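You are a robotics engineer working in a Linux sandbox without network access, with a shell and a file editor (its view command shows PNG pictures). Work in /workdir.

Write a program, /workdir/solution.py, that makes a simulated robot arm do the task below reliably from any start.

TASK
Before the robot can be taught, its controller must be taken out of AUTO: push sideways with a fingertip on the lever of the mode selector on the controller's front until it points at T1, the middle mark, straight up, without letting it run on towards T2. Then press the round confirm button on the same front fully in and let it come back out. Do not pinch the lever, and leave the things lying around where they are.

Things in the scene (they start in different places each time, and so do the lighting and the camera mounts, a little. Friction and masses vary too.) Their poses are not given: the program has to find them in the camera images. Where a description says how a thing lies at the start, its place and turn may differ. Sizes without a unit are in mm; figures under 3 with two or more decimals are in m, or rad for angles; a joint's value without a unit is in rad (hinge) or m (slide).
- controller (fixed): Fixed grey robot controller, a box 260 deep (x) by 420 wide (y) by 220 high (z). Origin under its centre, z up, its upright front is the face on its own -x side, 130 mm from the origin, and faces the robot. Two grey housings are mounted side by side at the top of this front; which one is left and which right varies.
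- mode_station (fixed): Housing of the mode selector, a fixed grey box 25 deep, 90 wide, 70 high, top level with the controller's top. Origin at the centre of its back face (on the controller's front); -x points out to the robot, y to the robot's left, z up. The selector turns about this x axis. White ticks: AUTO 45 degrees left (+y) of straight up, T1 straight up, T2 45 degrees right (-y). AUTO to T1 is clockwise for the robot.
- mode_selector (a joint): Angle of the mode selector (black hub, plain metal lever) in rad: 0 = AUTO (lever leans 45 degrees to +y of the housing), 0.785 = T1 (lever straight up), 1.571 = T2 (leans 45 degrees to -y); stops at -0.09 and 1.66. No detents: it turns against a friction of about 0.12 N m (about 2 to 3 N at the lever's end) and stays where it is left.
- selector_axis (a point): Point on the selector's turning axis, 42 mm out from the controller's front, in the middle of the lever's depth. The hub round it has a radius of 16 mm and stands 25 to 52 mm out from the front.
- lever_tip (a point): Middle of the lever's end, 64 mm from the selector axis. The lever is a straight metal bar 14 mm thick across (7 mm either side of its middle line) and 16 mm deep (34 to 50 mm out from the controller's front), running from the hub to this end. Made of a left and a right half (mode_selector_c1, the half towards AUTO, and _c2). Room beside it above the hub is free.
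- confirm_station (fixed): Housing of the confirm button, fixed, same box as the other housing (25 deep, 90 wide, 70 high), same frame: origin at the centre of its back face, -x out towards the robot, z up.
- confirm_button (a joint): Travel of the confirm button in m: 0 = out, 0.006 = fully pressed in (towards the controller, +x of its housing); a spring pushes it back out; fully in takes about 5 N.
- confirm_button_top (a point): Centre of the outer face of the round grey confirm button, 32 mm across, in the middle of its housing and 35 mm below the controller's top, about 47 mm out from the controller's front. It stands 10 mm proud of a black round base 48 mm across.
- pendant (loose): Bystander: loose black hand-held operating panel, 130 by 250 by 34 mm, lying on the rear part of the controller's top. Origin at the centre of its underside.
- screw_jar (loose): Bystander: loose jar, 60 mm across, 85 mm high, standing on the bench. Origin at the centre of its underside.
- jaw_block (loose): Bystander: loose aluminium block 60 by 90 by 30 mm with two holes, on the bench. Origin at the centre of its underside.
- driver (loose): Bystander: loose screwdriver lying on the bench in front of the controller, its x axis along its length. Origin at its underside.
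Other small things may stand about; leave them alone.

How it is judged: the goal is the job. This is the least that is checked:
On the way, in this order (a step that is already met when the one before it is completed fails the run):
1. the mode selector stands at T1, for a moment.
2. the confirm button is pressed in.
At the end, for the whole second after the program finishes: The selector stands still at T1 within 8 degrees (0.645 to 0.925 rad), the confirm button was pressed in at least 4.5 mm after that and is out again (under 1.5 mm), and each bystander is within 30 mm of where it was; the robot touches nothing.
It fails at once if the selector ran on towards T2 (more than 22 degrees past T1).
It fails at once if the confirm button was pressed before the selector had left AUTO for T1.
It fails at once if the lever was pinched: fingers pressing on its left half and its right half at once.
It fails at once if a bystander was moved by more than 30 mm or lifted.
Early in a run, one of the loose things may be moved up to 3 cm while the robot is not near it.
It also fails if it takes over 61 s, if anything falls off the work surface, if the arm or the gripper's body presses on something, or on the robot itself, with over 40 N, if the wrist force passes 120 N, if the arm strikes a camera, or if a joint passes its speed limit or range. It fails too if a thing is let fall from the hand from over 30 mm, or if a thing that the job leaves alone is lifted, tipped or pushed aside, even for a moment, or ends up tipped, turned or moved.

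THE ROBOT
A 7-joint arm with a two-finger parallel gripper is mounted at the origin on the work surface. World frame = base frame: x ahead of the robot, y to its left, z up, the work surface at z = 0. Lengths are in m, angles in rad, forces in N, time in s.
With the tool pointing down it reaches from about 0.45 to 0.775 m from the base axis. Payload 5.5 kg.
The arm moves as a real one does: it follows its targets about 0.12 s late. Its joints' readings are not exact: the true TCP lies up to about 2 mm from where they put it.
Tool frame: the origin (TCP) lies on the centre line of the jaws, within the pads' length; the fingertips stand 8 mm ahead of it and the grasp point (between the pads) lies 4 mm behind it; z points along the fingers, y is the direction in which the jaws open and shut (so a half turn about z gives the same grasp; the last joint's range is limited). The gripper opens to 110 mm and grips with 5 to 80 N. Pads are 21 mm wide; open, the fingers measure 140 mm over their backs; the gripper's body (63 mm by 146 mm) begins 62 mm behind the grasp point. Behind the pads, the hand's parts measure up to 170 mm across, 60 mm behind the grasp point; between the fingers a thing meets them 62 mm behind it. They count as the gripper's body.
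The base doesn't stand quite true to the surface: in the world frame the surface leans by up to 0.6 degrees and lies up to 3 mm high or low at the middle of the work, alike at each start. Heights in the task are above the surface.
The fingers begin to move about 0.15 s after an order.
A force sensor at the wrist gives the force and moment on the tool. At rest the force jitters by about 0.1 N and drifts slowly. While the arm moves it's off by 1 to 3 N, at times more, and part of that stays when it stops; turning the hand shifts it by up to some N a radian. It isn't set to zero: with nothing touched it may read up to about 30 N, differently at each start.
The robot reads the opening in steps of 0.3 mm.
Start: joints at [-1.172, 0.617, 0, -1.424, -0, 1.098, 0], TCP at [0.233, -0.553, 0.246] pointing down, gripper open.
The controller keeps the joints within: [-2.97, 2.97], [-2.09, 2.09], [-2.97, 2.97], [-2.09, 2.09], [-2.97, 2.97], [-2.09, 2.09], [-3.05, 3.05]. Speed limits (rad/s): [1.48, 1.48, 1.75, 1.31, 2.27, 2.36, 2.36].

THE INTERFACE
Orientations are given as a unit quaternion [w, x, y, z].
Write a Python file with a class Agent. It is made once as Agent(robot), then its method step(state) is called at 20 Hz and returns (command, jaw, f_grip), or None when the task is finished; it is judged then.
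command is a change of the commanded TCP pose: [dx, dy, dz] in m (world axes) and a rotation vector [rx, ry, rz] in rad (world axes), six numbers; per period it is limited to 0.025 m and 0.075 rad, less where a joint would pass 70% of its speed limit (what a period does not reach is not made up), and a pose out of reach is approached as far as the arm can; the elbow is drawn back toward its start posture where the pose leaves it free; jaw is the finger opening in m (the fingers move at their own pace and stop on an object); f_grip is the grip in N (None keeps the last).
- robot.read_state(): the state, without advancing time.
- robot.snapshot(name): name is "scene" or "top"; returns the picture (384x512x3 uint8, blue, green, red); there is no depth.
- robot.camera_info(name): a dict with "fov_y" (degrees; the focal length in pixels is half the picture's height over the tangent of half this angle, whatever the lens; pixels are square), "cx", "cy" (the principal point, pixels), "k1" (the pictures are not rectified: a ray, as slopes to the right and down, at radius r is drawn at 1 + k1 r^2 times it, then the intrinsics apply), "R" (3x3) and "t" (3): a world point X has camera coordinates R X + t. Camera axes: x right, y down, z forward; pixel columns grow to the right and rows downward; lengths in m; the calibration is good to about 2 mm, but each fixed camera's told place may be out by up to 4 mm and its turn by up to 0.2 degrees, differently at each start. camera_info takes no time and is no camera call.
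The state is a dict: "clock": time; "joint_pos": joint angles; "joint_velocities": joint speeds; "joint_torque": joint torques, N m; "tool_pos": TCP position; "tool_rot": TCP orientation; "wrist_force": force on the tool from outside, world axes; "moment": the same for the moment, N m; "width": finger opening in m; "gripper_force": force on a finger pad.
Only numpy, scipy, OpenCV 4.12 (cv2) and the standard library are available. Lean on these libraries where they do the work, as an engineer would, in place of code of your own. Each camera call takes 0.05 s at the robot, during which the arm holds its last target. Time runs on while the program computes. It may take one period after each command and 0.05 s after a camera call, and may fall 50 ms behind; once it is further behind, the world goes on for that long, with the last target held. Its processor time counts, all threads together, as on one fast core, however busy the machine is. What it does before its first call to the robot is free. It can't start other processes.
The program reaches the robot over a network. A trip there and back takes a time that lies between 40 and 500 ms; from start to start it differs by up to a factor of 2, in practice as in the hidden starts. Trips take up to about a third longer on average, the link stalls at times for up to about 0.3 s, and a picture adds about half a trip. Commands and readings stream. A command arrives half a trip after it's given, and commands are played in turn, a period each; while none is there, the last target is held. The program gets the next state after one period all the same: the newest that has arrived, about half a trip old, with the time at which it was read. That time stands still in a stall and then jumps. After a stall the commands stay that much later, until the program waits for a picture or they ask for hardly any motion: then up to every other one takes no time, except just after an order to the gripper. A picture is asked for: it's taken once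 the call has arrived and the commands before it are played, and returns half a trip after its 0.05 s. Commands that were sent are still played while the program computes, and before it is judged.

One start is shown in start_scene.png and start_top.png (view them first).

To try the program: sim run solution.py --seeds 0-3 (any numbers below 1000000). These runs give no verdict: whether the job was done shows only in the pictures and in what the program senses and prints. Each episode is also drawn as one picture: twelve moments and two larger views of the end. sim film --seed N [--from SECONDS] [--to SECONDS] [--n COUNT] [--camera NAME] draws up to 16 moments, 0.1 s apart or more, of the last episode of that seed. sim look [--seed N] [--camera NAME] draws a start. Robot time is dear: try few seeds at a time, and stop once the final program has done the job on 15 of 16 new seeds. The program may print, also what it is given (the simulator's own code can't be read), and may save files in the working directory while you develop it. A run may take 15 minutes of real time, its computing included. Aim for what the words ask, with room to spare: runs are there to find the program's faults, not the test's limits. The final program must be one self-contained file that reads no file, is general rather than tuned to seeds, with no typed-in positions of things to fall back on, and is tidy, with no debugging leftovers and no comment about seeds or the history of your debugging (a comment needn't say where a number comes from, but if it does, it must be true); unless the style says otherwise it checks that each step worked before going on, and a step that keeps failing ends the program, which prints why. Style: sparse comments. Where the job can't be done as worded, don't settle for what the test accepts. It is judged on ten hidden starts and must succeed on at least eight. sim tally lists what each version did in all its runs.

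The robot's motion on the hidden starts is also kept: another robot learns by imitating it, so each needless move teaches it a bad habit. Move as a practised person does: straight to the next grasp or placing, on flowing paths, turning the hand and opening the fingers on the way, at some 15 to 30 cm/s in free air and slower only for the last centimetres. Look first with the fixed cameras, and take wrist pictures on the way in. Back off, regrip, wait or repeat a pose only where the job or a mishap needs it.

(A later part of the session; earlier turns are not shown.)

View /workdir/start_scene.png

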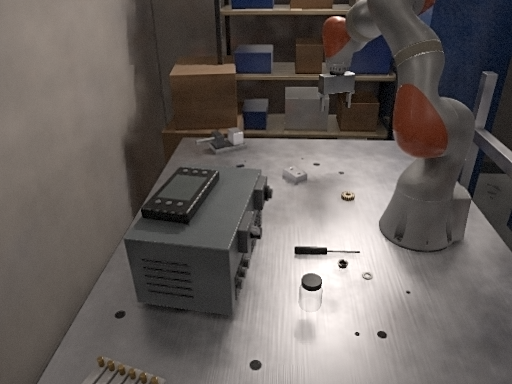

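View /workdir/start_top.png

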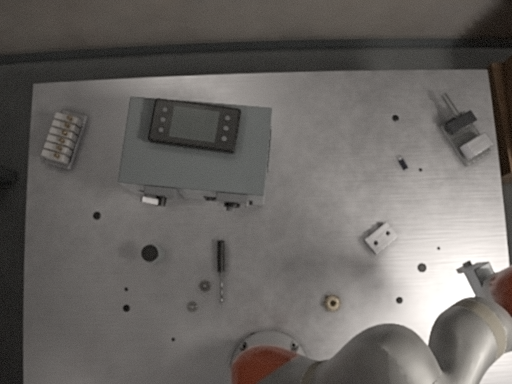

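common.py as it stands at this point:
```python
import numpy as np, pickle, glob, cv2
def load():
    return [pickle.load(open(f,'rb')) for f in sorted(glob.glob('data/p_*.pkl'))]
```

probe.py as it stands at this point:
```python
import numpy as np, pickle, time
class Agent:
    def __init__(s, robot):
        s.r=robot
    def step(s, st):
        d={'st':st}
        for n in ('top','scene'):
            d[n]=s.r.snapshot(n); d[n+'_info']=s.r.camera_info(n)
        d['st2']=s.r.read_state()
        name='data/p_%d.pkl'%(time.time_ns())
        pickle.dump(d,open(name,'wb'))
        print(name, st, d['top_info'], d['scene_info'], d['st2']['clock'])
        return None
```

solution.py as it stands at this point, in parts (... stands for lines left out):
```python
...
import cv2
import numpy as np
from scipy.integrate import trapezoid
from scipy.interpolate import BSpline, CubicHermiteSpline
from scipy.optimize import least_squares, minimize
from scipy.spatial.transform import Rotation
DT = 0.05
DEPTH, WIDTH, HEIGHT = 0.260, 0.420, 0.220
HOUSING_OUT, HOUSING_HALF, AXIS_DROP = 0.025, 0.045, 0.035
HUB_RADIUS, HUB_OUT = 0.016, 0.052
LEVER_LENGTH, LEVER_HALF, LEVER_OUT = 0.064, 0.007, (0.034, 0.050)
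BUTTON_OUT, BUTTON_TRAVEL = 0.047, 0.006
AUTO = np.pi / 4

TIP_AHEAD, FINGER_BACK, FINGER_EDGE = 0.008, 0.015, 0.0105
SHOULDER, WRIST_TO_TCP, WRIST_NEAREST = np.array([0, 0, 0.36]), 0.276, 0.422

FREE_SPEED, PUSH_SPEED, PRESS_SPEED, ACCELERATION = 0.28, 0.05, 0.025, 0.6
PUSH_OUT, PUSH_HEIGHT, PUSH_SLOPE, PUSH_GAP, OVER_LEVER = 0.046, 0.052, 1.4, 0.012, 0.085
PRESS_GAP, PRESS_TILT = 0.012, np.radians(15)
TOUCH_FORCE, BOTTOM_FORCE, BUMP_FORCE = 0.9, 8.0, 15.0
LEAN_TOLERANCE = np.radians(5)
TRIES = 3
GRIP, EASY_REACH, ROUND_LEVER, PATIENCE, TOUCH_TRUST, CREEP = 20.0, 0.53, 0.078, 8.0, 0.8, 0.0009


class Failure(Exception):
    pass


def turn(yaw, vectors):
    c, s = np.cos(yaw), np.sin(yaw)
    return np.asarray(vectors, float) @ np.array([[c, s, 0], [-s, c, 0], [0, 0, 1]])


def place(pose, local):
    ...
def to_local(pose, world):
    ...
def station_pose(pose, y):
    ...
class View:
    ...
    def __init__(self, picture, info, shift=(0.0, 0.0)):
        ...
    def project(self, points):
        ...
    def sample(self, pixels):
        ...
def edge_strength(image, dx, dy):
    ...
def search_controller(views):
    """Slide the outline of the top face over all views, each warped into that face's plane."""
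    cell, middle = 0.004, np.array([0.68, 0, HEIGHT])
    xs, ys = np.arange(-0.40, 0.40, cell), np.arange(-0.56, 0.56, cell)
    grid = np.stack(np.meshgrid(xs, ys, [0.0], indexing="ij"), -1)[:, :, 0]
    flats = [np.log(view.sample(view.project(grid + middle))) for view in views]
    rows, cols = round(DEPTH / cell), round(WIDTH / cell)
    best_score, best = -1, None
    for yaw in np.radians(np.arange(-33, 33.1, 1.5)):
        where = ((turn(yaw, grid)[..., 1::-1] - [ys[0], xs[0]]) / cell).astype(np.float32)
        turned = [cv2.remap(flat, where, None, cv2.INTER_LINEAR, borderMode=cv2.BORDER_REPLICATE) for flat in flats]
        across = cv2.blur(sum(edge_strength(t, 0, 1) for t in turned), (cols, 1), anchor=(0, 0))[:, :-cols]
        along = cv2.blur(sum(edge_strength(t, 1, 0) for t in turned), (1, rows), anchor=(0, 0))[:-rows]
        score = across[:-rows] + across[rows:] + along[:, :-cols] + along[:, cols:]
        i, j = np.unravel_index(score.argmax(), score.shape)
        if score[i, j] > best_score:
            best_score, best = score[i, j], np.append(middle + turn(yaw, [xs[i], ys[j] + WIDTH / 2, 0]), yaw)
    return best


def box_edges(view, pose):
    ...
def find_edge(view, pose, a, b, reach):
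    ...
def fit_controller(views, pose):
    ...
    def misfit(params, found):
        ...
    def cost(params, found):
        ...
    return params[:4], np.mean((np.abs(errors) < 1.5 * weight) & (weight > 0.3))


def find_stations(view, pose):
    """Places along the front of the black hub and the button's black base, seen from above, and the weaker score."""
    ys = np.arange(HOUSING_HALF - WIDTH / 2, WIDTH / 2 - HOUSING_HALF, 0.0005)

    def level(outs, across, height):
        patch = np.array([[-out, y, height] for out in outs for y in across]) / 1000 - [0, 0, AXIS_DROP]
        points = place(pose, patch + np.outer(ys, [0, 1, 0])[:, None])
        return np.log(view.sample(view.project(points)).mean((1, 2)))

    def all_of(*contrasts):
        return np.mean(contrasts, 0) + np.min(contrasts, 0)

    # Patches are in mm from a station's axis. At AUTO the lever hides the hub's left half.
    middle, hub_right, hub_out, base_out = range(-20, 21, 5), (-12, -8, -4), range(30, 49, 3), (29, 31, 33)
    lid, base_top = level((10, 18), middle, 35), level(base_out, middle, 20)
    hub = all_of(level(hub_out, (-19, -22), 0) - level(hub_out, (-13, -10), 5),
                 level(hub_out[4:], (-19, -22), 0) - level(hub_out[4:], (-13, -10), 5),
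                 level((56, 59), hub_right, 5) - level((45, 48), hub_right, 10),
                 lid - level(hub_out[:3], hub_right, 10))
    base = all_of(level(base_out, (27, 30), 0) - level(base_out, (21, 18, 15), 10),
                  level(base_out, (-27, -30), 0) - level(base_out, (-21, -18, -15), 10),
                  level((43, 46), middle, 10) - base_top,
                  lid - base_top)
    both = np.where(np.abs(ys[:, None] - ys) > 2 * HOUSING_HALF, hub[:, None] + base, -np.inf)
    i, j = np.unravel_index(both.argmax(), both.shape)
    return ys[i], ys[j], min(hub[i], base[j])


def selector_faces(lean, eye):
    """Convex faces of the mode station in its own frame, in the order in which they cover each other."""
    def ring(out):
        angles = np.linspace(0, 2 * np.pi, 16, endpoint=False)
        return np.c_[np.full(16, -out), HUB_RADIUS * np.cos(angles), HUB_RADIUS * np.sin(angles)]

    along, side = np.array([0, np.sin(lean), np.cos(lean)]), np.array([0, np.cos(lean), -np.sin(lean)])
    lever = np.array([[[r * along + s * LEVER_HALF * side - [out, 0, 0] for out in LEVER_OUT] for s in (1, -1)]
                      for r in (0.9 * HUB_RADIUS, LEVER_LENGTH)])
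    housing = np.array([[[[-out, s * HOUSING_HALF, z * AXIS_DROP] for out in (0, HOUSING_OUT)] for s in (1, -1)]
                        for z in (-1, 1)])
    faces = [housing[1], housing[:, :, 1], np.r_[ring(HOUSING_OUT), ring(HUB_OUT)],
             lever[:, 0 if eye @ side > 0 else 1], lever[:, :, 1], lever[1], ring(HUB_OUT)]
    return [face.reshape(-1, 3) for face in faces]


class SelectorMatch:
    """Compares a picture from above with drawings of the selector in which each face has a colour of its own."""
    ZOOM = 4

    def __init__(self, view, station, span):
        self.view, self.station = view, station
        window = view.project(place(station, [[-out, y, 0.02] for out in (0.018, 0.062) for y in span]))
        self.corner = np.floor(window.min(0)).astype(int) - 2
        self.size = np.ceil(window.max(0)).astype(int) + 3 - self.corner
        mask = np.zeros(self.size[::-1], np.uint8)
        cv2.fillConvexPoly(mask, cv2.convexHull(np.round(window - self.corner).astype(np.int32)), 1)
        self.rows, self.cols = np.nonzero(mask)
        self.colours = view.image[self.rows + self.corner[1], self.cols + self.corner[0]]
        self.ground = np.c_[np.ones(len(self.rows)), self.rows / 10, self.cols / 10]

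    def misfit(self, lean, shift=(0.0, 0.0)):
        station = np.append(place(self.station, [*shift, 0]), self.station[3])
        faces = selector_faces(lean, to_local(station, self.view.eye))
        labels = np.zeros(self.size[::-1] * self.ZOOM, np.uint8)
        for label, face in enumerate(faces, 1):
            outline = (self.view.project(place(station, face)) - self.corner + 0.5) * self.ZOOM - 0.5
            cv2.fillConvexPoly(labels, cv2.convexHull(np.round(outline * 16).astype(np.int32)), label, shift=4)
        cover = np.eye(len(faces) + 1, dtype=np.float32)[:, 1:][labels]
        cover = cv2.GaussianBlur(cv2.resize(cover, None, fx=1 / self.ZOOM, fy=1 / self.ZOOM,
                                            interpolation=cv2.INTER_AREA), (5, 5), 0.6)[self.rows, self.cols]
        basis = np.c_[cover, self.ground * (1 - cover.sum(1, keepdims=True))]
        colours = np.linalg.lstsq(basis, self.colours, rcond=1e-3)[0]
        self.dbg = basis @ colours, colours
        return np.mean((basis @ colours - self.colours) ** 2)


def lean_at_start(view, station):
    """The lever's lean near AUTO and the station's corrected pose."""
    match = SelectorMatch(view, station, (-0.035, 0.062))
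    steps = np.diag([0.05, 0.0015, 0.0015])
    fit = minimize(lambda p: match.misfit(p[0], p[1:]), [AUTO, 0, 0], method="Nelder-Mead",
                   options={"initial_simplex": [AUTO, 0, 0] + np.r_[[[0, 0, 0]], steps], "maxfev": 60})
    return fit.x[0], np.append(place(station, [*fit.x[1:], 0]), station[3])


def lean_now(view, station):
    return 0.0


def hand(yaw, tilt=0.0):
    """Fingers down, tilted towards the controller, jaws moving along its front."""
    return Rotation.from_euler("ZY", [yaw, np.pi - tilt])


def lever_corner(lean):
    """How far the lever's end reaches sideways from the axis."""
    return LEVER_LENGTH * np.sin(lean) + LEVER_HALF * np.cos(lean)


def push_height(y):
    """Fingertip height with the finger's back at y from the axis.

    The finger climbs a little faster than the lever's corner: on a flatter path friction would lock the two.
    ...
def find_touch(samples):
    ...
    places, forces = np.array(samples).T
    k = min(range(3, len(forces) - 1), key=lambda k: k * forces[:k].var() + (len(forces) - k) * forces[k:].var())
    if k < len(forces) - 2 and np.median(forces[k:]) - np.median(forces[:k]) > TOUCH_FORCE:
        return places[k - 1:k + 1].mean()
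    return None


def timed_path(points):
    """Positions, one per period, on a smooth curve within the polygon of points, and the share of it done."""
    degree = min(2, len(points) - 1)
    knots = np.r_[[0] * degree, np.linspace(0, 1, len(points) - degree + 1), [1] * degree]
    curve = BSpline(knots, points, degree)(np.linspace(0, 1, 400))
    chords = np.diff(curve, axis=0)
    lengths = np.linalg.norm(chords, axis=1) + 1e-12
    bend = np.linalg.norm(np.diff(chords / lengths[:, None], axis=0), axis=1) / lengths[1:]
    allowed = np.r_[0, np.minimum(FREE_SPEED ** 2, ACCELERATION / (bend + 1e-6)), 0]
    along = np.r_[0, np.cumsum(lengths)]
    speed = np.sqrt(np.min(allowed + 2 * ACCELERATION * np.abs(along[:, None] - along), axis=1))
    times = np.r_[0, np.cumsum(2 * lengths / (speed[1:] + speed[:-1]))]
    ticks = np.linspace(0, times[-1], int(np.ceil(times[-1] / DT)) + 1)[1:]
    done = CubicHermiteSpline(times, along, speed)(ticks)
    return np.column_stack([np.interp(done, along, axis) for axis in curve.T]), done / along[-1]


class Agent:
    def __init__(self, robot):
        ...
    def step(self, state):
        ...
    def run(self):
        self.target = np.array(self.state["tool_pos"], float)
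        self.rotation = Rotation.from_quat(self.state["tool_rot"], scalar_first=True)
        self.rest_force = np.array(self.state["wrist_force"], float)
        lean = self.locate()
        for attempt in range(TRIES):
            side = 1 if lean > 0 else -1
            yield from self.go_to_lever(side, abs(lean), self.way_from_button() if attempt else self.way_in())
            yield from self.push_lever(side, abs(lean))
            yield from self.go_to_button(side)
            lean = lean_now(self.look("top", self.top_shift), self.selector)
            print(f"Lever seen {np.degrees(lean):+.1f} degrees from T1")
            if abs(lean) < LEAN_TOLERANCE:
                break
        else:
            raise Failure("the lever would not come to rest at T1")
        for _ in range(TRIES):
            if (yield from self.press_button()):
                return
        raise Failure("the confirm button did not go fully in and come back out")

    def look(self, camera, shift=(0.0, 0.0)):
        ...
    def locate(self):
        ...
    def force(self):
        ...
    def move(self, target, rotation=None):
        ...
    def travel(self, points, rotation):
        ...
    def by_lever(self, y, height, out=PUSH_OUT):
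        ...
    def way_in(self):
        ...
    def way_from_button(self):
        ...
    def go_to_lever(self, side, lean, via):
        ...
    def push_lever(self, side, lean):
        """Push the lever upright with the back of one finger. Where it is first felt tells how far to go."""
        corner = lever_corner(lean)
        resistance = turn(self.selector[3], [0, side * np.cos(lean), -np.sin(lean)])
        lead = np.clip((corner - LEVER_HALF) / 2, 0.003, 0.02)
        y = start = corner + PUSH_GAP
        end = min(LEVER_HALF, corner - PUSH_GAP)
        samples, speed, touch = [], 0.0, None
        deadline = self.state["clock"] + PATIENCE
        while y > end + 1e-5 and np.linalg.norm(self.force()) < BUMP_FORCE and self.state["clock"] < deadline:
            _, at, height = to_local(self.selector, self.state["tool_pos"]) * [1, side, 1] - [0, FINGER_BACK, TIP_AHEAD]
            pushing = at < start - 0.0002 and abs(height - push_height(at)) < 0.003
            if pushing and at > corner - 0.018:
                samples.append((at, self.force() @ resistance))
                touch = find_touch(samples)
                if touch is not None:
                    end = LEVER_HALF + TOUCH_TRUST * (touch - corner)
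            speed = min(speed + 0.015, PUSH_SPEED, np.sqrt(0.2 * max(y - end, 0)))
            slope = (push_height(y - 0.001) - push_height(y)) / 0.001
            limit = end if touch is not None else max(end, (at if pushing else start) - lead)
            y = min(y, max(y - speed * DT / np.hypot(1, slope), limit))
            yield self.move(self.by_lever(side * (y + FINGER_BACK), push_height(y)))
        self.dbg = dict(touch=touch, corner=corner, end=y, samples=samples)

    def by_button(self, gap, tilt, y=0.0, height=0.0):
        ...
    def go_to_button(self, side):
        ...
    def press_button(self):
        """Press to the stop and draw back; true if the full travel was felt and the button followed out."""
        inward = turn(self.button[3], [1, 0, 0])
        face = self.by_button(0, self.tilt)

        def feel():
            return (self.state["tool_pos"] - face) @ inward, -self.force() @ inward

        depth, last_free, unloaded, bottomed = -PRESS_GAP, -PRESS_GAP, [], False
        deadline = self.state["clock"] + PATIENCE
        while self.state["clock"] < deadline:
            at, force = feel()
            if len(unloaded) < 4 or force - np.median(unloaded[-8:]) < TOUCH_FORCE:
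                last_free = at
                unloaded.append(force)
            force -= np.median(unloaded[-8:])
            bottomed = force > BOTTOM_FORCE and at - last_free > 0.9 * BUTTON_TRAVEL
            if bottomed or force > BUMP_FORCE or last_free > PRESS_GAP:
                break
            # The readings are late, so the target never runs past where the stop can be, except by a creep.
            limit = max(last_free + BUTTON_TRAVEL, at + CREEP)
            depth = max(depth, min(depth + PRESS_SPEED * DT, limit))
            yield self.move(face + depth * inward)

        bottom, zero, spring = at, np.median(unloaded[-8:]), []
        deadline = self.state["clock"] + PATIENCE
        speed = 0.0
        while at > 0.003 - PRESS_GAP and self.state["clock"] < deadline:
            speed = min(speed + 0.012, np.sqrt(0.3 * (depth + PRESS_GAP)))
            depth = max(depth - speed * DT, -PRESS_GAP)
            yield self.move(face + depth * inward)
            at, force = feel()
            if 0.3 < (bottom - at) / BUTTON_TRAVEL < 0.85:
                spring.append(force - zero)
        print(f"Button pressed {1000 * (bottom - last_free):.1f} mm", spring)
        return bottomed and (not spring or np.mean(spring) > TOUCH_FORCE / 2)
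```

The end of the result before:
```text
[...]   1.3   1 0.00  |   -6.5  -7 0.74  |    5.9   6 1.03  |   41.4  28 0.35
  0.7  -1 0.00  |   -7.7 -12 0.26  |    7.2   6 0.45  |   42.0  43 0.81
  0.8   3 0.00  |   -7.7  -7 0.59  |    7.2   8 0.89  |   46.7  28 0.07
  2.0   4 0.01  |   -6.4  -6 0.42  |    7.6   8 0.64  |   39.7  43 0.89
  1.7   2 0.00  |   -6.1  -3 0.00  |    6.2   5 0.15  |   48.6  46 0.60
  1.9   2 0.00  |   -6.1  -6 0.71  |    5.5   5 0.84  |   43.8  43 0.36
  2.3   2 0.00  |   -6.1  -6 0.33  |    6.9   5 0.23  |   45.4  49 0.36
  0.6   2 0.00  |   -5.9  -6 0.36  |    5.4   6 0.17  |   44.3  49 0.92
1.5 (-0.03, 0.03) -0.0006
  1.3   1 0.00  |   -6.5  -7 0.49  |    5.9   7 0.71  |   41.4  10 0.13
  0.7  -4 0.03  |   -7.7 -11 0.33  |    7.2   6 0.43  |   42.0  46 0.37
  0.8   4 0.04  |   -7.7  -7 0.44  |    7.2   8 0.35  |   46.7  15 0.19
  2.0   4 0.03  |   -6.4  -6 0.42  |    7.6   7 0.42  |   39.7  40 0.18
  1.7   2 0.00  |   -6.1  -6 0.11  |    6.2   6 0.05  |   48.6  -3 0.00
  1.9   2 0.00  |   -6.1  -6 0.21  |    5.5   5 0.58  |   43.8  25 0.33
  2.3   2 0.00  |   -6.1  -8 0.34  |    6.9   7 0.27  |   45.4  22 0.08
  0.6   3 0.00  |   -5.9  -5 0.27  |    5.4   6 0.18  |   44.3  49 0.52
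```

```bash
cd /workdir; python3 - <<'E'
s=open('solution.py').read()
def rep(a,b):
    global s
    assert s.count(a)==1,a
    s=s.replace(a,b)
a=s.index("FREE_SPEED, PUSH");b=s.index("\n\nclass Failure")
s=s[:a]+'''EASY_REACH = 0.53

FREE_SPEED, PUSH_SPEED, PRESS_SPEED, ACCELERATION = 0.28, 0.05, 0.025, 0.6
PUSH_OUT, PUSH_HEIGHT, PUSH_GAP, PUSH_SLOPE = 0.046, 0.052, 0.012, 1.4
OVER_LEVER, ROUND_LEVER = 0.085, 0.078
PRESS_GAP, PRESS_TILT, PRESS_CREEP = 0.012, np.radians(15), 0.0011
GRIP, TOUCH_FORCE, BOTTOM_FORCE, BUMP_FORCE = 20.0, 0.9, 8.0, 15.0
TOUCH_TRUST = 0.8
LEAN_TOLERANCE = np.radians(4)
LEAN_BIAS = np.radians(1.7)  # near AUTO the pictures read the lean this much less than touch does
TRIES, PATIENCE = 3, 6.0
'''+s[b:]
rep("WRIST_NEAREST = np.array([0, 0, 0.36]), 0.276, 0.422\n\n","WRIST_NEAREST = np.array([0, 0, 0.36]), 0.276, 0.422\n")
rep("at + CREEP","at + PRESS_CREEP")
rep("def __init__(self, view, station, span):","def __init__(self, view, station):")
rep("for y in span]","for y in (-0.035, 0.062)]")
rep("        self.colours = view.image[self.rows + self.corner[1], self.cols + self.corner[0]]\n","        self.grey = view.image[self.rows + self.corner[1], self.cols + self.corner[0]].mean(1)\n")
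rep("a colour of its own","a brightness of its own")
rep("""        colours = np.linalg.lstsq(basis, self.colours, rcond=1e-3)[0]
        self.dbg = basis @ colours, colours
        return np.mean((basis @ colours - self.colours) ** 2)
""","""        scale = np.sqrt(self.grey)
        basis /= scale[:, None]
        return np.mean((basis @ np.linalg.lstsq(basis, scale, rcond=1e-3)[0] - scale) ** 2)
""")
a=s.index("def lean_at_start");b=s.index("def hand(")
s=s[:a]+'''def lean_at_start(view, station):
    """The lever's lean near AUTO and the station's corrected pose."""
    match = SelectorMatch(view, station)
    guess, spread = np.array([AUTO - LEAN_BIAS, 0, 0]), np.array([0.12, 0.004, 0.004])
    simplex = guess + np.r_[[[0, 0, 0]], np.diag(0.4 * spread)]
    fit = minimize(lambda p: match.misfit(p[0], p[1:]), guess, method="Nelder-Mead",
                   bounds=np.c_[guess - spread, guess + spread],
                   options={"initial_simplex": simplex, "maxfev": 60}).x
    return fit[0] + LEAN_BIAS, np.append(place(station, [*fit[1:], 0]), station[3])


def lean_off_t1(view, station):
    """The lever's lean if that fits the picture clearly better than any lean near upright, otherwise None."""
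    match = SelectorMatch(view, station)
    leans = np.radians(np.r_[-24:-12:2, -12:12, 12:52:2])
    misfits = np.array([match.misfit(lean) for lean in leans])
    if misfits[np.abs(leans) <= LEAN_TOLERANCE].min() < 1.1 * misfits.min():
        return None
    return leans[misfits.argmin()]


'''+s[b:]
rep("""            lean = lean_now(self.look("top", self.top_shift), self.selector)
            print(f"Lever seen {np.degrees(lean):+.1f} degrees from T1")
            if abs(lean) < LEAN_TOLERANCE:
                break
""","""            lean = lean_off_t1(self.look("top", self.top_shift), self.selector)
            if lean is None:
                break
            print(f"The lever is seen {np.degrees(lean):+.0f} degrees from T1")
""")
rep("""            if (yield from self.press_button()):
                return
""","""            if (yield from self.press_button()):
                print("Selector at T1, confirm button pressed and released")
                return
""")
rep("TOUCH_TRUST * (touch - corner)","TOUCH_TRUST * np.clip(touch - corner, -PUSH_GAP, PUSH_GAP)")
a=s.index("        depth, last_free, unloaded")
s=s[:a]+'''        depth = touch = -PRESS_GAP
        unloaded, loaded, bottomed = [], False, False
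        deadline = self.state["clock"] + PATIENCE
        while self.state["clock"] < deadline:
            at, force = feel()
            if len(unloaded) < 4 or force - np.median(unloaded[-8:]) < TOUCH_FORCE:
                touch, loaded = at, False
                unloaded.append(force)
            elif not loaded:
                touch, loaded = touch + min((at - touch) / 2, PRESS_CREEP), True
            force -= np.median(unloaded[-8:])
            bottomed = force > BOTTOM_FORCE and at - touch > 0.8 * BUTTON_TRAVEL
            if bottomed or force > BUMP_FORCE or touch > PRESS_GAP:
                break
            # The readings are late, so the target only creeps once it is as deep as the stop can be.
            limit = max(touch + BUTTON_TRAVEL + 0.0003, at + PRESS_CREEP)
            depth = max(depth, min(depth + PRESS_SPEED * DT, limit))
            yield self.move(face + depth * inward)

        bottom, zero, spring = at, np.median(unloaded[-8:]), []
        clear = min(touch, 0) - PRESS_GAP
        way_out = iter(timed_path(np.array([self.target, face + clear * inward]), ACCELERATION / 3)[0])
        deadline = self.state["clock"] + PATIENCE
        while (target := next(way_out, None)) is not None or at > clear + PRESS_GAP / 2:
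            if self.state["clock"] > deadline:
                raise Failure("the hand did not come away from the button")
            yield self.move(self.target if target is None else target)
            at, force = feel()
            if 0.3 < (bottom - at) / BUTTON_TRAVEL < 0.85:
                spring.append(force - zero)
        self.dbg2 = touch, bottom - touch, spring
        return bottomed and (not spring or np.mean(spring) > TOUCH_FORCE / 2)
'''
rep("def timed_path(points):","def timed_path(points, acceleration=ACCELERATION):")
rep("ACCELERATION / (bend","acceleration / (bend")
rep("2 * ACCELERATION * np.abs","2 * acceleration * np.abs")
open('solution.py','w').write(s)
E
cat > t10.py <<'E'
from common import *; from solution import *
from scipy.optimize import brentq
np.set_printoptions(suppress=True,precision=1,linewidth=200)
for f in sorted(glob.glob('data/r_*')):
    d=pickle.load(open(f,'rb'))
    if not d['truth'] or d['dbg']['corner']<.04: continue
    V=[View(p,d['info'][n]) for n,p,t in d['pics'][:2]]
    p,q=fit_controller(V,search_controller(V));st=find_stations(V[0],p)
    off=d['truth']['off']+.0002
    l0=brentq(lambda l:lever_corner(l)-(d['dbg']['touch']-off),0,1.2)
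    l,s=lean_at_start(V[0],station_pose(p,st[0]))
    tops=[View(p,d['info']['top'],V[0].shift) for n,p,t in d['pics'] if n=='top']
    g=lambda v:(lambda x:x and round(np.degrees(x)))(lean_off_t1(v,s))
    print(np.degrees([l0,l-l0]),g(tops[0]),np.array(d['truth']['leans']),[g(v) for v in tops[1:]])
E
python3 t10.py; mkdir -p old; mv data/p_* old/; sim run probe.py --seeds 100-123 >/dev/null; cat > t11.py <<'E'
from common import *; from solution import *
np.set_printoptions(suppress=True,precision=2,linewidth=200)
T=[]
for d in load():
    V=[View(d[n],d[n+'_info']) for n in ('top','scene')]
    p,q=fit_controller(V,search_controller(V));st=find_stations(V[0],p);l,s=lean_at_start(V[0],station_pose(p,st[0]))
    print(p*1e3,round(q,2),V[0].shift,V[1].shift,np.array(st)*[1e3,1e3,1],np.degrees([l]),to_local(station_pose(p,st[0]),s[:3])[:2]*1e3,np.hypot(*place(p,[-.071,st[1],0])[:2]).round(3))
    g=np.stack(np.meshgrid(np.arange(.03,-.08,-.0007),np.arange(.23,-.23,-.0007),[0.],indexing='ij'),-1)[:,:,0]
    G=V[0].project(place(p,g));im=V[0].sample(G)-12;im=np.clip(im*220/np.percentile(im,98),0,255).astype('uint8')
    def mark(P,c):
        i,j=np.unravel_index(np.linalg.norm(G-V[0].project(P),axis=-1).argmin(),G.shape[:2]);cv2.circle(im,(int(j),int(i)),2,c,-1)
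    for k in(1,-1):
        mark(place(s,[-.052,k*.016,0]),(0,255,0));mark(place(p,[-.037,st[1]+k*.024,-.035]),(255,0,0));mark(place(p,[0,k*.21,0]),(0,0,255))
    mark(place(s,[-.042,.064*np.sin(l),.064*np.cos(l)]),(0,255,255));T.append(im)
cv2.imwrite('a.png',np.vstack([np.hstack(T[i:i+3]) for i in range(0,len(T),3)]))
E
python3 t11.py
```

View /workdir/a.png

```text
[41.4 -0. ] 40 [ 1.8 -6.5  5.9] [None, -7, 6]
[42.   0.3] 40 [ 1.1 -7.7  7.2] [None, -16, None]
[46.7  0.6] 46 [ 1.1 -7.7  7.2] [None, -7, 8]
[39.7 -0.8] 38 [ 2.8 -6.4  7.6] [None, -6, 7]
[48.6 -0.7] 46 [10.8 -6.1  6.2] [None, None, None]
[43.8 -1.6] 42 [ 2.4 -6.1  5.5] [None, -7, None]
[45.4 -2.7] 42 [ 4.6 -6.1  6.9] [None, -7, None]
[44.3  1.7] 44 [10.8 -5.9  5.4] [None, -6, None]
[505.37 122.44 218.44  62.67] 0.77 [1.11 0.14] [-0.04 -0.25] [ 105.5  -119.5     1.12] [47.18] [0.26 1.34] 0.442
[546.02  86.76 218.91 163.7 ] 0.91 [ 0.09 -1.45] [0.81 0.26] [-98.5  103.5    0.93] [40.91] [ 3.11 -3.11] 0.492
[585.03 -34.64 217.44  39.39] 0.88 [1.13 0.12] [-0.57 -0.29] [-112.    122.      1.72] [41.88] [-0.9 -1.8] 0.516
[557.12  66.58 219.8   58.99] 0.67 [ 0.02 -0.94] [ 0.62 -1.32] [  88.5  -107.5     1.87] [47.04] [-0.14  0.38] 0.495
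[593.61  32.9  218.28 153.51] 0.81 [1.3  0.74] [-0.53 -1.09] [118.  -89.5   2.2] [38.12] [-1.48  0.16] 0.541
[562.14 -37.79 218.1  525.18] 0.83 [1.01 0.07] [-0.68  0.14] [-92.    86.5    1.86] [43.27] [-0.55 -1.61] 0.457
[505.67  33.63 219.8   76.61] 0.8 [ 1.12 -0.61] [ 0.39 -1.26] [-111.     92.      1.83] [42.04] [-0.39 -0.66] 0.444
[ 612.3   -25.12  218.94 -161.89] 0.77 [ 0.64 -0.45] [ 0.21 -0.58] [  89.   -124.5     1.76] [43.56] [-0.59  0.31] 0.54
[ 568.9    -0.96  218.64 -151.71] 0.73 [1.01 0.81] [-0.66  0.45] [ 134.5  -106.5     0.86] [38.12] [ 1.98 -1.02] 0.492
[541.49 -32.57 219.57 241.97] 0.79 [ 1.4  -0.39] [ 0.41 -0.3 ] [-96.5   88.     2.07] [44.42] [-0.63 -1.05] 0.453
[ 529.5   104.78  215.95 -392.45] 0.8 [ 2.52 -0.05] [0.34 1.13] [ 95.5  -83.5    1.49] [43.13] [-1.06  0.8 ] 0.435
[ 466.01 -131.97  218.92 -204.18] 0.85 [ 0.98 -0.34] [0.6  0.77] [  90.   -116.5     1.23] [44.76] [0.73 0.08] 0.439
[514.91 133.87 220.6  367.07] 0.91 [0.3  0.04] [-0.71 -1.1 ] [106.5  -96.     1.63] [41.39] [0.45 0.25] 0.483
[ 572.54 -157.57  218.76  -49.67] 0.87 [0.78 0.77] [-0.58  0.5 ] [ 114.5  -114.5     1.55] [40.99] [-0.29  0.  ] 0.564
[ 493.23 -129.52  218.87 -182.43] 0.77 [ 0.54 -0.71] [1.   0.11] [-93.   126.5    1.13] [39.32] [ 0.96 -0.87] 0.446
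[480.21 -25.73 220.54 -66.6 ] 0.81 [0.96 0.61] [-0.13 -1.47] [-104.5    90.      1.39] [40.5] [-0.21 -0.59] 0.421
[ 560.8    34.74  218.87 -315.95] 0.81 [0.71 0.11] [ 0.04 -0.58] [-99.5   97.     1.22] [46.36] [ 0.07 -1.01] 0.544
[542.69 141.79 218.68  81.78] 0.7 [ 0.78 -0.52] [0.28 0.46] [-89.    83.5    1.76] [42.17] [-0.5  -0.88] 0.514
[ 532.27   26.09  217.99 -104.95] 0.59 [ 0.87 -0.08] [-0.22  0.  ] [-103.    107.      1.31] [46.34] [ 0.52 -0.42] 0.493
[611.99 -32.44 220.09 -42.45] 0.77 [-0.26 -0.37] [ 0.54 -0.56] [ 87.5  -84.     1.79] [46.08] [0.34 0.96] 0.549
[ 491.56 -151.22  218.4  -183.97] 0.84 [ 0.57 -0.09] [0.07 0.39] [110.5  -96.5    1.78] [46.59] [0.23 0.33] 0.467
[539.91 -94.96 220.24 -30.61] 0.71 [0.21 0.04] [-0.25  0.69] [-120.5   117.5     1.17] [45.3] [ 0.59 -1.53] 0.473
[560.44 -85.8  219.19 -88.5 ] 0.76 [0.67 0.77] [-0.52  0.16] [105.   -88.     0.75] [40.03] [ 0.22 -0.71] 0.51
[ 496.22  -16.57  218.85 -319.91] 0.9 [ 0.86 -1.01] [ 0.99 -0.78] [-88.   115.5    1.68] [41.71] [ 0.07 -0.78] 0.479
```

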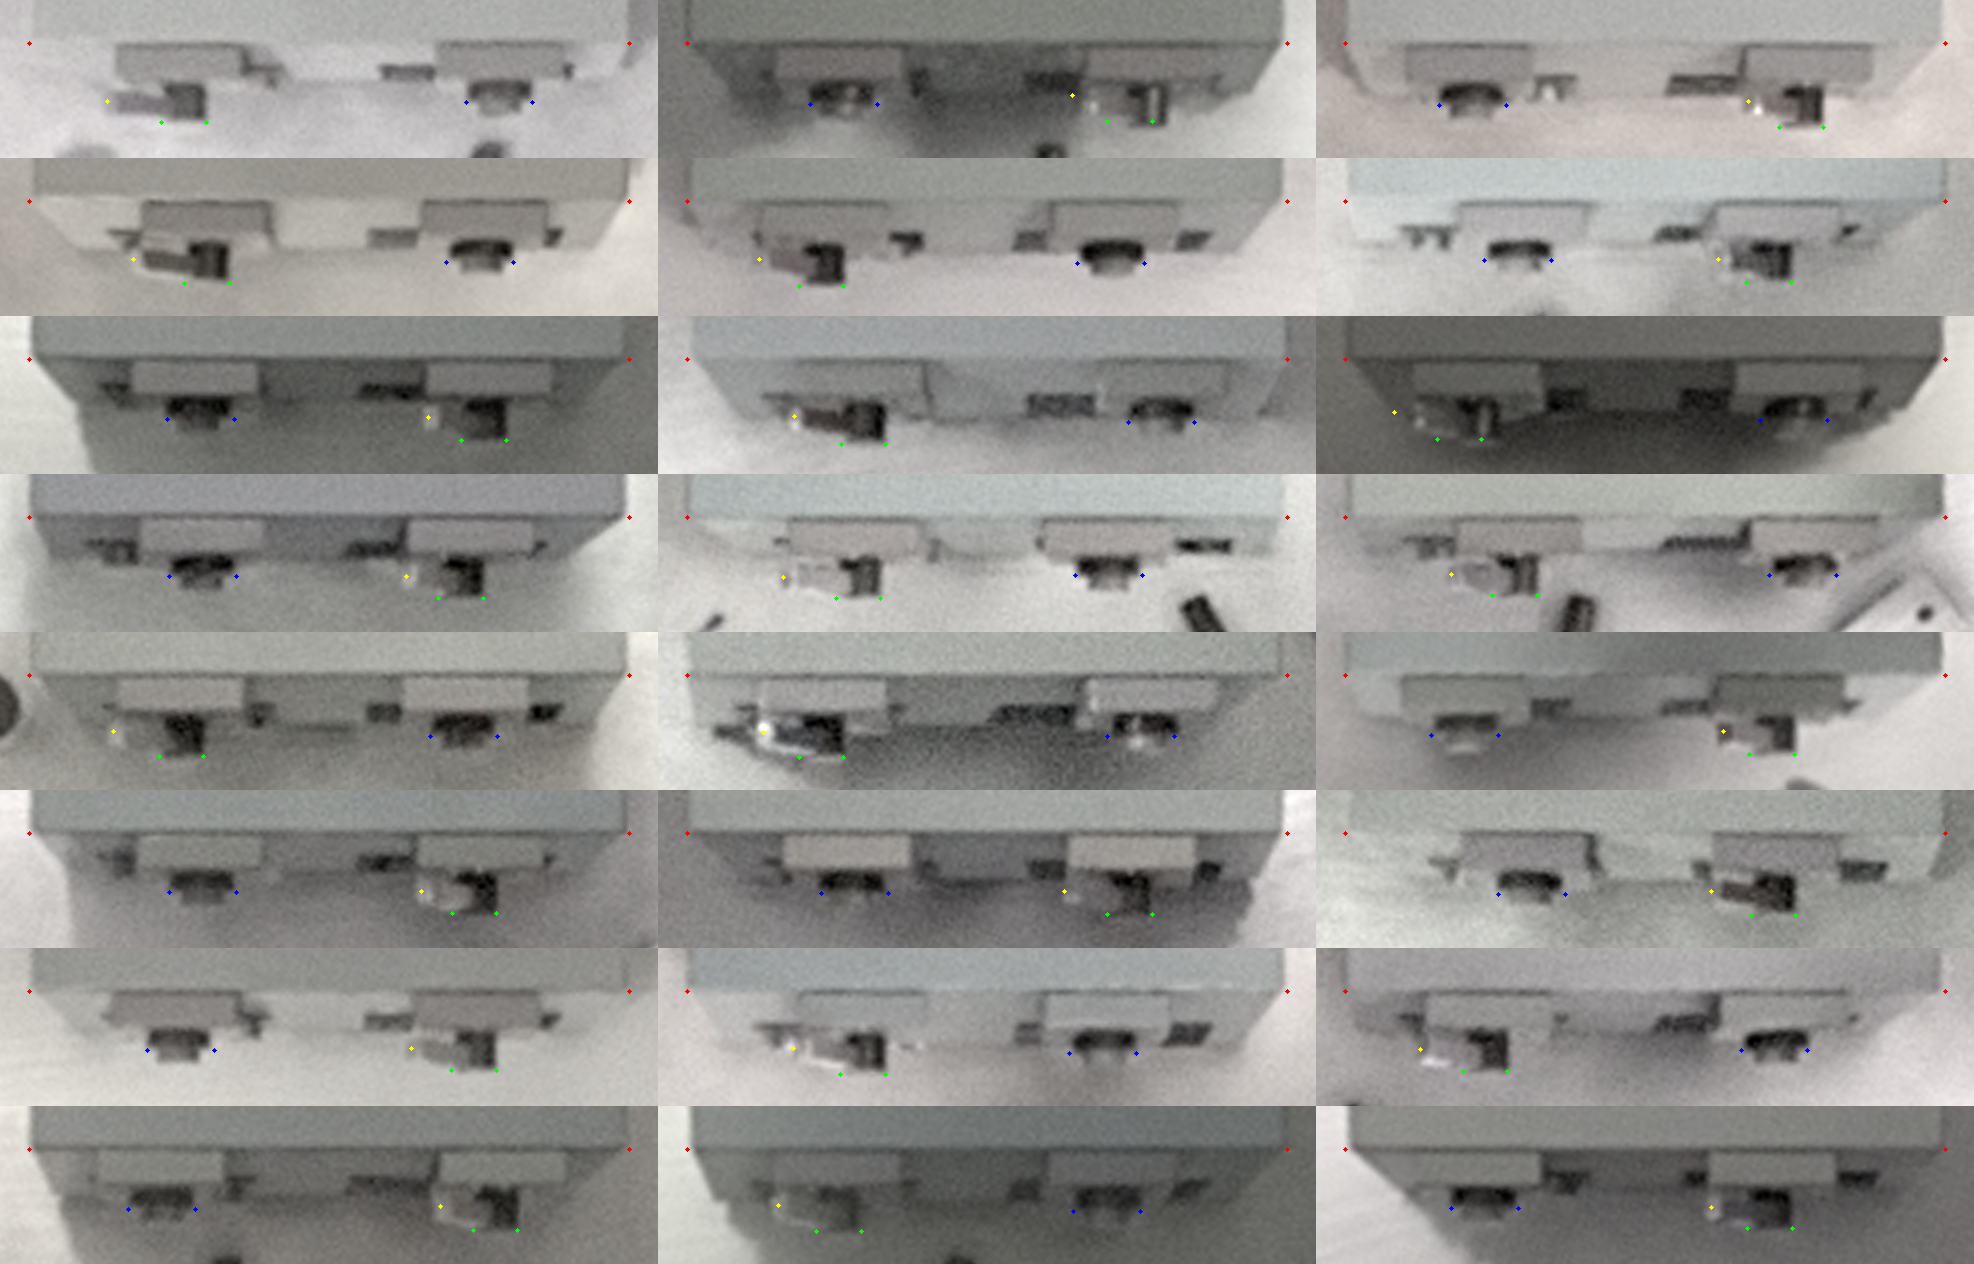

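```bash
cd /workdir; python3 - <<'E'
s=open('solution.py').read()
def rep(a,b):
    global s
    assert s.count(a)==1,a
    s=s.replace(a,b)
rep("np.arange(-33, 33.1, 1.5)","np.arange(-48, 48.1, 1.5)")
rep("xs, ys = np.arange(-0.40, 0.40, cell), np.arange(-0.56, 0.56, cell)","xs, ys = np.arange(-0.44, 0.44, cell), np.arange(-0.56, 0.56, cell)")
rep("""    def level(outs, across, height):
        patch = np.array([[-out, y, height] for out in outs for y in across]) / 1000 - [0, 0, AXIS_DROP]
        points = place(pose, patch + np.outer(ys, [0, 1, 0])[:, None])
        return np.log(view.sample(view.project(points)).mean((1, 2)))
""","""    def colour(outs, across, height):
        patch = np.array([[-out, y, height] for out in outs for y in across]) / 1000 - [0, 0, AXIS_DROP]
        points = place(pose, patch + np.outer(ys, [0, 1, 0])[:, None])
        return np.log(view.sample(view.project(points)).mean(1))

    def level(*patch):
        return grey_opening(colour(*patch).mean(1), 21)  # the opening wipes out narrow glints

    def housing_side(sign):
        step = colour(range(4, 20, 3), [sign * 48], 35) - colour(range(4, 20, 3), [sign * 42], 35)
        step = np.sqrt(np.mean(step ** 2, 1))
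        return step / (step + 0.1)
""")
rep("""    both = np.where(np.abs(ys[:, None] - ys) > 2 * HOUSING_HALF, hub[:, None] + base, -np.inf)
""","""    housing = housing_side(1) + housing_side(-1)
    both = np.where(np.abs(ys[:, None] - ys) > 2 * HOUSING_HALF, (hub + housing)[:, None] + base + housing, -np.inf)
    global DBG; DBG=ys,hub,base,housing,both
""")
rep("from scipy.optimize","from scipy.ndimage import grey_opening\nfrom scipy.optimize")
open('solution.py','w').write(s)
s=open('t11.py').read()
s=s.replace("    g=np.stack","    import solution;ys,hub,base,ho,both=solution.DBG;print('      margin',[round(float(both.max()-x),2) for x in (both[abs(ys-st[0])>.005].max(),both[:,abs(ys-st[1])>.005].max(),both[ys*st[0]<0].max())],'housing peak',[(ys[abs(ys-y)<.02][ho[abs(ys-y)<.02].argmax()]-y).round(4)*1e3 for y in st[:2]])\n    g=np.stack")
open('t11.py','w').write(s)
E
python3 t11.py | sed 's/np.float64//g'; python3 t10.py
```

View /workdir/a.png

```text
[505.37 122.44 218.44  62.67] 0.77 [1.11 0.14] [-0.04 -0.25] [ 106.   -118.5     1.09] [48.2] [0.39 0.96] 0.442
      margin [0.98, 0.14, 1.79] housing peak [(0.0), (-5.0)]
[546.02  86.76 218.91 163.7 ] 0.91 [ 0.09 -1.45] [0.81 0.26] [-116.5   104.      0.68] [38.24] [0.28 4.  ] 0.492
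      margin [0.24, 1.05, 0.51] housing peak [(-1.0), (-0.5)]
[585.03 -34.64 217.44  39.39] 0.88 [1.13 0.12] [-0.57 -0.29] [-112.    123.      1.68] [41.88] [-0.9 -1.8] 0.516
      margin [0.75, 1.14, 2.45] housing peak [(-4.0), (0.5)]
[557.12  66.58 219.8   58.99] 0.67 [ 0.02 -0.94] [ 0.62 -1.32] [  87.5  -108.      1.81] [47.] [-0.15  1.38] 0.495
      margin [0.75, 1.3, 2.02] housing peak [(-2.0), (-1.5)]
[593.61  32.9  218.28 153.51] 0.81 [1.3  0.74] [-0.53 -1.09] [118.5  -88.5    2.19] [38.12] [-1.42 -0.3 ] 0.541
      margin [1.05, 0.58, 2.33] housing peak [(-7.0), (-4.0)]
[562.14 -37.79 218.1  525.18] 0.83 [1.01 0.07] [-0.68  0.14] [-92.5   86.     1.85] [43.07] [-0.58 -1.11] 0.458
      margin [1.19, 0.52, 2.26] housing peak [(-0.5), (-4.0)]
[505.67  33.63 219.8   76.61] 0.8 [ 1.12 -0.61] [ 0.39 -1.26] [-111.5    94.      1.79] [41.83] [-0.37  0.01] 0.445
      margin [1.48, 1.04, 2.19] housing peak [(-1.0), (0.0)]
[ 612.3   -25.12  218.94 -161.89] 0.77 [ 0.64 -0.45] [ 0.21 -0.58] [  90.   -125.5     1.69] [43.61] [-0.57 -0.66] 0.54
      margin [1.35, 0.32, 2.42] housing peak [(1.0), (-1.0)]
[ 568.9    -0.96  218.64 -151.71] 0.73 [1.01 0.81] [-0.66  0.45] [ 117.   -106.5     0.59] [38.12] [-0.12  4.  ] 0.492
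      margin [0.82, 1.12, 0.82] housing peak [(0.5), (-1.0)]
[541.49 -32.57 219.57 241.97] 0.79 [ 1.4  -0.39] [ 0.41 -0.3 ] [-97.5   88.5    2.02] [43.2] [-0.15 -0.12] 0.453
      margin [1.58, 1.16, 2.62] housing peak [(-1.5), (1.0)]
[ 529.5   104.78  215.95 -392.45] 0.8 [ 2.52 -0.05] [0.34 1.13] [ 95.5  -84.5    1.48] [43.11] [-1.05  0.81] 0.435
      margin [0.85, 0.84, 2.28] housing peak [(0.0), (-2.0)]
[ 466.01 -131.97  218.92 -204.18] 0.85 [ 0.98 -0.34] [0.6  0.77] [  88.   -117.5     1.12] [43.89] [0.62 2.59] 0.439
      margin [0.65, 0.8, 1.39] housing peak [(-1.0), (-1.5)]
[514.91 133.87 220.6  367.07] 0.91 [0.3  0.04] [-0.71 -1.1 ] [105.5  -95.5    1.61] [42.72] [0.6  1.24] 0.483
      margin [0.96, 1.23, 1.97] housing peak [(-2.0), (0.0)]
[ 572.54 -157.57  218.76  -49.67] 0.87 [0.78 0.77] [-0.58  0.5 ] [ 115.5  -115.      1.49] [41.34] [-0.22 -0.95] 0.564
      margin [1.49, 1.21, 1.72] housing peak [(0.0), (-0.5)]
[ 493.23 -129.52  218.87 -182.43] 0.77 [ 0.54 -0.71] [1.   0.11] [-93.   126.5    1.09] [39.32] [ 0.96 -0.87] 0.446
      margin [0.83, 1.17, 1.78] housing peak [(0.0), (-0.5)]
[480.21 -25.73 220.54 -66.6 ] 0.81 [0.96 0.61] [-0.13 -1.47] [-105.5    91.      1.35] [39.] [-0.21  0.37] 0.421
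      margin [1.05, 0.63, 1.94] housing peak [(0.0), (1.0)]
[ 560.8    34.74  218.87 -315.95] 0.81 [0.71 0.11] [ 0.04 -0.58] [-100.     97.5     1.16] [44.87] [-0.05  0.01] 0.545
      margin [0.96, 1.56, 1.62] housing peak [(-1.5), (0.5)]
[542.69 141.79 218.68  81.78] 0.7 [ 0.78 -0.52] [0.28 0.46] [-91.   84.5   1.7] [41.91] [-0.42  1.29] 0.515
      margin [0.92, 0.75, 2.76] housing peak [(-2.0), (1.0)]
[ 532.27   26.09  217.99 -104.95] 0.59 [ 0.87 -0.08] [-0.22  0.  ] [-101.5   109.5     1.21] [45.89] [ 0.5  -1.93] 0.494
      margin [0.54, 0.43, 0.85] housing peak [(1.5), (1.0)]
[611.99 -32.44 220.09 -42.45] 0.77 [-0.26 -0.37] [ 0.54 -0.56] [ 87.5  -84.     1.78] [46.08] [0.34 0.96] 0.549
      margin [0.82, 0.59, 2.57] housing peak [(3.0), (4.0)]
[ 491.56 -151.22  218.4  -183.97] 0.84 [ 0.57 -0.09] [0.07 0.39] [110.   -96.5    1.75] [46.92] [0.32 0.75] 0.467
      margin [1.38, 0.92, 1.92] housing peak [(-1.0), (-5.0)]
[539.91 -94.96 220.24 -30.61] 0.71 [0.21 0.04] [-0.25  0.69] [-121.    117.5     1.14] [45.43] [-0.14 -0.42] 0.473
      margin [1.13, 0.76, 1.69] housing peak [(-0.5), (-0.5)]
[560.44 -85.8  219.19 -88.5 ] 0.76 [0.67 0.77] [-0.52  0.16] [105.   -87.5    0.75] [40.03] [ 0.22 -0.71] 0.51
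      margin [0.68, 0.96, 1.2] housing peak [(-0.5), (0.0)]
[ 496.22  -16.57  218.85 -319.91] 0.9 [ 0.86 -1.01] [ 0.99 -0.78] [-88.   116.5    1.64] [41.71] [ 0.07 -0.78] 0.48
      margin [1.4, 0.93, 2.17] housing peak [(-1.0), (2.0)]
[41.4  0.1] 40 [ 1.8 -6.5  5.9] [None, -7, 6]
[42.   0.3] 40 [ 1.1 -7.7  7.2] [None, -16, None]
[46.7  0.5] 46 [ 1.1 -7.7  7.2] [None, -7, 8]
[39.7 -1.3] 38 [ 2.8 -6.4  7.6] [None, -6, 7]
[48.6 -1.7] 46 [10.8 -6.1  6.2] [None, None, None]
[43.8 -1.6] 42 [ 2.4 -6.1  5.5] [None, -7, None]
[45.4 -2.7] 42 [ 4.6 -6.1  6.9] [None, -7, None]
[44.3  1.7] 44 [10.8 -5.9  5.4] [None, -6, None]
```

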